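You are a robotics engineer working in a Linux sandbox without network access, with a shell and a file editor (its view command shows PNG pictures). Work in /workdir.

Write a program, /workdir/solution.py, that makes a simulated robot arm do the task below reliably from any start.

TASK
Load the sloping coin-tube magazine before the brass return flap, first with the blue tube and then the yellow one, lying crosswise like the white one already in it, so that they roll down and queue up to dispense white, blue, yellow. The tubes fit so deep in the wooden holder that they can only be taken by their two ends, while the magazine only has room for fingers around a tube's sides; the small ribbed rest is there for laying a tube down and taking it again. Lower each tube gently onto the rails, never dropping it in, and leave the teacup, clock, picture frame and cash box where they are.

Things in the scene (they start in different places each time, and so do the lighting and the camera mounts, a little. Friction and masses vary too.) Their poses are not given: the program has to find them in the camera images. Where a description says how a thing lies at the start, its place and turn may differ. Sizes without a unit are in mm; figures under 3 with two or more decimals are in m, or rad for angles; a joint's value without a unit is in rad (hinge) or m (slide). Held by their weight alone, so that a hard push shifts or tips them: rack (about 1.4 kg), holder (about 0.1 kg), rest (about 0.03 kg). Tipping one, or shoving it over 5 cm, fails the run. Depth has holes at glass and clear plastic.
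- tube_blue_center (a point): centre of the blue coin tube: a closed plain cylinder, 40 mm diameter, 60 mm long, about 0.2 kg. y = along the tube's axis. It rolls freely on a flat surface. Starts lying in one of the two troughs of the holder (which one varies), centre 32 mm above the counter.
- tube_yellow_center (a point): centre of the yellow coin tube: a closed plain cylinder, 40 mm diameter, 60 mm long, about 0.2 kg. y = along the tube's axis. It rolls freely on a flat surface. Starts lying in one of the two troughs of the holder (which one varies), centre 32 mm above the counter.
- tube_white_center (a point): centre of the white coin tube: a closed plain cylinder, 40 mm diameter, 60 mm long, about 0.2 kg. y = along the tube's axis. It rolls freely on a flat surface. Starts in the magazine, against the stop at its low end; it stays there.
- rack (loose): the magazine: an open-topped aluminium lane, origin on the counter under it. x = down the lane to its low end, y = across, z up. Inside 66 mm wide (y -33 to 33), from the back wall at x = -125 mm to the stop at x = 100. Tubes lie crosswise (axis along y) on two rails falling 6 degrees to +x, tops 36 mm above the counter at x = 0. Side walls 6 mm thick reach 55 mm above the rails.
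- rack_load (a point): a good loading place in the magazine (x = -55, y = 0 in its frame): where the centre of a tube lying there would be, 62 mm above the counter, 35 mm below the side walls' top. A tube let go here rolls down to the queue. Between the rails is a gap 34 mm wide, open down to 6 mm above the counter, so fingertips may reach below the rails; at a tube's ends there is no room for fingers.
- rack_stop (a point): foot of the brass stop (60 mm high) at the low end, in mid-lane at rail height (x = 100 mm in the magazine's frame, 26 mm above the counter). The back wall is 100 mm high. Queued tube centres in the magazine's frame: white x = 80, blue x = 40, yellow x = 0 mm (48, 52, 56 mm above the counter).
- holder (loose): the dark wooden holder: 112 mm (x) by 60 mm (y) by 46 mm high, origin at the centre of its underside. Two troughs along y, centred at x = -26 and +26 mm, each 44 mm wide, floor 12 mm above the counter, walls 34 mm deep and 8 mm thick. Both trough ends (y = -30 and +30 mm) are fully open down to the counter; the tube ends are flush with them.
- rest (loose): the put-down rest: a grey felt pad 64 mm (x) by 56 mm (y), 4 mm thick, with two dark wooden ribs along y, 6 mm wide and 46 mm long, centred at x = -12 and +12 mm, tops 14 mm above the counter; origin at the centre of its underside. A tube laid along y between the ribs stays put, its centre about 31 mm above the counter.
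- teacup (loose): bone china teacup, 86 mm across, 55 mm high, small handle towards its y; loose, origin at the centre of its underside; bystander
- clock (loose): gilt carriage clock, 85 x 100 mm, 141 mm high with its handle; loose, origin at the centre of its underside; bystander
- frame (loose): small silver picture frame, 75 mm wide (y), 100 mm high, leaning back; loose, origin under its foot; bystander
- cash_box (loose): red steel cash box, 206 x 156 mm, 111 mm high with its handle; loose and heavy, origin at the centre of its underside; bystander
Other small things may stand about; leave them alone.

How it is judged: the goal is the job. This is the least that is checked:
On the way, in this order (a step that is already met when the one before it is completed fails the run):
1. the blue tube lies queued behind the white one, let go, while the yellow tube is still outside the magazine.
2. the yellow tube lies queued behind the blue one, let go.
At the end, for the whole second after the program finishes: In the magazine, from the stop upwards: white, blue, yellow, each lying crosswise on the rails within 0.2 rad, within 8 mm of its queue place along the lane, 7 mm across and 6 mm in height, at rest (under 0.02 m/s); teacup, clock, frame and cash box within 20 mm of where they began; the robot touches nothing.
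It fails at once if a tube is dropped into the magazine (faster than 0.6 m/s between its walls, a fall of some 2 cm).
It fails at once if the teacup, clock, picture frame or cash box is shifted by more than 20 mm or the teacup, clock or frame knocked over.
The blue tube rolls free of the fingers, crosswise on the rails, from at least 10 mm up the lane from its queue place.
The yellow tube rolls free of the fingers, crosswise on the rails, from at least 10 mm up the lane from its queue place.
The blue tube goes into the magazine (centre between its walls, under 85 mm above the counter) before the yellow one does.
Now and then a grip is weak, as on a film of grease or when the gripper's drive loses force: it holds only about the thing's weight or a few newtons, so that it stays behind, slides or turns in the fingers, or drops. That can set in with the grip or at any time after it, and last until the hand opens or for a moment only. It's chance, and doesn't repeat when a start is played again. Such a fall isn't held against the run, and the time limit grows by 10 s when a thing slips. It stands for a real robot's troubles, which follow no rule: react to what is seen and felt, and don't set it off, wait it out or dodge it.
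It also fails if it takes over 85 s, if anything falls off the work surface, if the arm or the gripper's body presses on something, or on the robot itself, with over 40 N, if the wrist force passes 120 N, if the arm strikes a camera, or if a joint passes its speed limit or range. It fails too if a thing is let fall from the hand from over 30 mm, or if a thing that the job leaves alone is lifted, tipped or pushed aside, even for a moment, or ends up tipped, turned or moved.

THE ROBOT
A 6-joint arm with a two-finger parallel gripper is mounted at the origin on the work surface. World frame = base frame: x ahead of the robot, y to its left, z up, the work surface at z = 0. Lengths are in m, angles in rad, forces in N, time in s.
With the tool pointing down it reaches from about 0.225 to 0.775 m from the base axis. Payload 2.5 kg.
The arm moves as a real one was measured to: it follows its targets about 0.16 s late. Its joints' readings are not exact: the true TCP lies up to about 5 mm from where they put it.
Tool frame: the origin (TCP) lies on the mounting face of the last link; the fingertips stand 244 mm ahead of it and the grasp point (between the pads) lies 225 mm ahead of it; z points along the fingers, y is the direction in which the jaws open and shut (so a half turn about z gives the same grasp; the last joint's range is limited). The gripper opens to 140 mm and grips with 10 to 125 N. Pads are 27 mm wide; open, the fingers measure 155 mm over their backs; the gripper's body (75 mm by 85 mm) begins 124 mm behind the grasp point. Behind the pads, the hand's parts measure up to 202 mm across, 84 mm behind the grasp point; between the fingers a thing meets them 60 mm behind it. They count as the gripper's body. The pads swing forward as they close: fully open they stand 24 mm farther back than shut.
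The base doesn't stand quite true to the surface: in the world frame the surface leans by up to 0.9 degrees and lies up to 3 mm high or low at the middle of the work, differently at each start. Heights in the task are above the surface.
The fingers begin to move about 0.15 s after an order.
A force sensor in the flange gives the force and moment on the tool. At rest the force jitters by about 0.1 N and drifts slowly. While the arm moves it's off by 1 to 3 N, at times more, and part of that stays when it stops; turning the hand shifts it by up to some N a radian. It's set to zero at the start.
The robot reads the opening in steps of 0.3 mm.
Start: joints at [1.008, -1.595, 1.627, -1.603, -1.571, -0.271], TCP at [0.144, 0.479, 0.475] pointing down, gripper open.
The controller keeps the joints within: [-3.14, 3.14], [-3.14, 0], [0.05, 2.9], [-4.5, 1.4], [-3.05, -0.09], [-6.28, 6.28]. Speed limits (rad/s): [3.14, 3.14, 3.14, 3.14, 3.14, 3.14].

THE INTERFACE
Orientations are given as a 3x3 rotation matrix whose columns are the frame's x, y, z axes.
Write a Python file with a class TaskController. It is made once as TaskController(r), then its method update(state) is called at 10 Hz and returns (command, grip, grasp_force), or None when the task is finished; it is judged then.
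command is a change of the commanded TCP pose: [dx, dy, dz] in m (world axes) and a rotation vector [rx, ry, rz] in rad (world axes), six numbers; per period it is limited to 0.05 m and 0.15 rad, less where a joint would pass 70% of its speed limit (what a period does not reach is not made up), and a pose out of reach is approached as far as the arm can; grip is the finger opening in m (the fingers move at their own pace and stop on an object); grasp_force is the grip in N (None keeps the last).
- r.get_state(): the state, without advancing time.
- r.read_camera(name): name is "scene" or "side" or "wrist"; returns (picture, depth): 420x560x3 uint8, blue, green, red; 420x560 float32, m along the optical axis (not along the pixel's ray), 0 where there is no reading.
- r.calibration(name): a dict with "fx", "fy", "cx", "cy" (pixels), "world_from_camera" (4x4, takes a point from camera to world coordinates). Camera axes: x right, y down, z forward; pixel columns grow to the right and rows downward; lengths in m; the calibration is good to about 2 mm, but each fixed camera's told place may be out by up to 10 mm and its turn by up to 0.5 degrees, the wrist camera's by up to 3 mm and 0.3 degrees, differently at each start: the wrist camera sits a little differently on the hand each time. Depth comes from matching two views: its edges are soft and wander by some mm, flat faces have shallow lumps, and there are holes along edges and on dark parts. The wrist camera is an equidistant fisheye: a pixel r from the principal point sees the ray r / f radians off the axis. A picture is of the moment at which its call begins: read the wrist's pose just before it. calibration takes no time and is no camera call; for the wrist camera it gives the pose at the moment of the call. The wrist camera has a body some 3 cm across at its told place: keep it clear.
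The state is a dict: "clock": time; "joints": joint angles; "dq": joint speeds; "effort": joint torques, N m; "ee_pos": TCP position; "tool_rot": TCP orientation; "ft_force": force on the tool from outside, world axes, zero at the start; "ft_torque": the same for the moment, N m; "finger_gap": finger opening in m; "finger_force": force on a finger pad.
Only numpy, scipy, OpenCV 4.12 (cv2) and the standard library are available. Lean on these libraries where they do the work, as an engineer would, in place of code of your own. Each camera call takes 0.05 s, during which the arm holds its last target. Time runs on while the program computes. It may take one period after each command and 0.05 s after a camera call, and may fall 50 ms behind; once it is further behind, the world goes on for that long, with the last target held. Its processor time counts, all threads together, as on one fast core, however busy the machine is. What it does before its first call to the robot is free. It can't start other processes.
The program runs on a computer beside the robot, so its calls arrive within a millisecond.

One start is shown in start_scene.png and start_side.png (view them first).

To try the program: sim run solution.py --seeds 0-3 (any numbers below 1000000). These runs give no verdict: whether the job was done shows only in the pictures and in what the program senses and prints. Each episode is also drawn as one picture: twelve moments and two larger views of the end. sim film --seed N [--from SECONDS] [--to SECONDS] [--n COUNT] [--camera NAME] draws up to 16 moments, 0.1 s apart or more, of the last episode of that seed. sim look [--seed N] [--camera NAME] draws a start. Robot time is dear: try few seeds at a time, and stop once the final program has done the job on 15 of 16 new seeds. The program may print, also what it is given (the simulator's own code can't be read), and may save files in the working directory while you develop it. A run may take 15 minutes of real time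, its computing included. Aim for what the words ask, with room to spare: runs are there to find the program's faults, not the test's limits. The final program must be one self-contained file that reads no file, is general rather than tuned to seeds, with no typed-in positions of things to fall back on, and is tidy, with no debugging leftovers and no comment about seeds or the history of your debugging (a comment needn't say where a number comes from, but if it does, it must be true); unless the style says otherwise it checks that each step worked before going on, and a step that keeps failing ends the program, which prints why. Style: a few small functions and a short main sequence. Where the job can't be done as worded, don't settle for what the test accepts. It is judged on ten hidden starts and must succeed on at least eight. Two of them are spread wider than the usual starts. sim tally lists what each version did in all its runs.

View /workdir/start_scene.png

View /workdir/start_side.png

```bash
cd /workdir; ls -la; sim --help; nproc; python3 -c "import cv2,scipy,numpy;print(cv2.__version__,scipy.__version__,numpy.__version__)"; python3 -c "import matplotlib"
```

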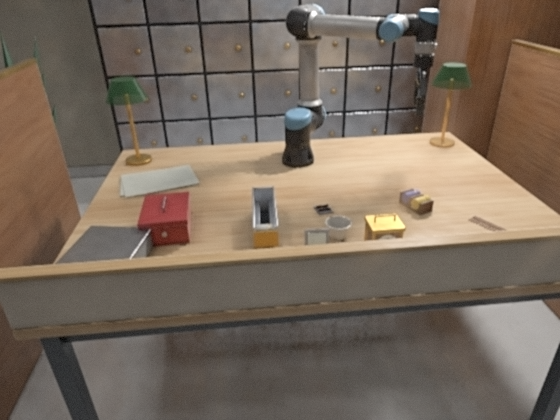

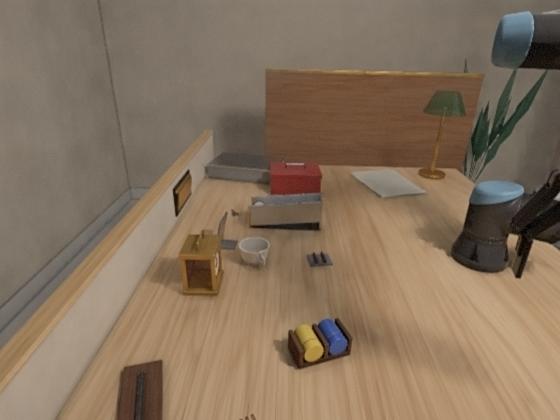

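```text
total 596
drwxr-xr-x  3 agent agent   4096 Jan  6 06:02 .
drwxr-xr-x 23 root  root    4096 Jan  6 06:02 ..
drwxr-xr-x  2 agent agent   4096 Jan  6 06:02 pics
-rw-r--r--  1 agent agent 309060 Jan  1  1970 start_scene.png
-rw-r--r--  1 agent agent 284295 Jan  1  1970 start_side.png
usage: sim [-h] {run,look,film,tally} ...

positional arguments:
  {run,look,film,tally}

options:
  -h, --help            show this help message and exit
4
4.12.0 1.16.1 2.3.5
Traceback (most recent call last):
  File "<string>", line 1, in <module>
    import matplotlib
ModuleNotFoundError: No module named 'matplotlib'
```

```bash
cd /workdir; for c in run look film tally; do sim $c --help; done; sim tally; ls pics
```

```bash
cd /workdir; for s in 1 2 3 4 5 6; do sim look --seed $s --camera side; done; sim look --seed 1 --camera wrist; ls pics
```

```text
usage: sim run [-h] [--seeds SEEDS] [--film] program

positional arguments:
  program

options:
  -h, --help     show this help message and exit
  --seeds SEEDS
  --film
usage: sim look [-h] [--seed SEED] [--camera CAMERA]

options:
  -h, --help       show this help message and exit
  --seed SEED
  --camera CAMERA
usage: sim film [-h] [--seed SEED] [--from START] [--to STOP] [--n N]
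                [--camera CAMERA]

options:
  -h, --help       show this help message and exit
  --seed SEED
  --from START
  --to STOP
  --n N
  --camera CAMERA
usage: sim tally [-h] [program]

positional arguments:
  program

options:
  -h, --help  show this help message and exit
no runs yet
```

```text
picture: /workdir/pics/look_1.png
picture: /workdir/pics/look_2.png
picture: /workdir/pics/look_3.png
picture: /workdir/pics/look_4.png
picture: /workdir/pics/look_5.png
picture: /workdir/pics/look_6.png
picture: /workdir/pics/look_7.png
look_1.png
look_2.png
look_3.png
look_4.png
look_5.png
look_6.png
look_7.png
```

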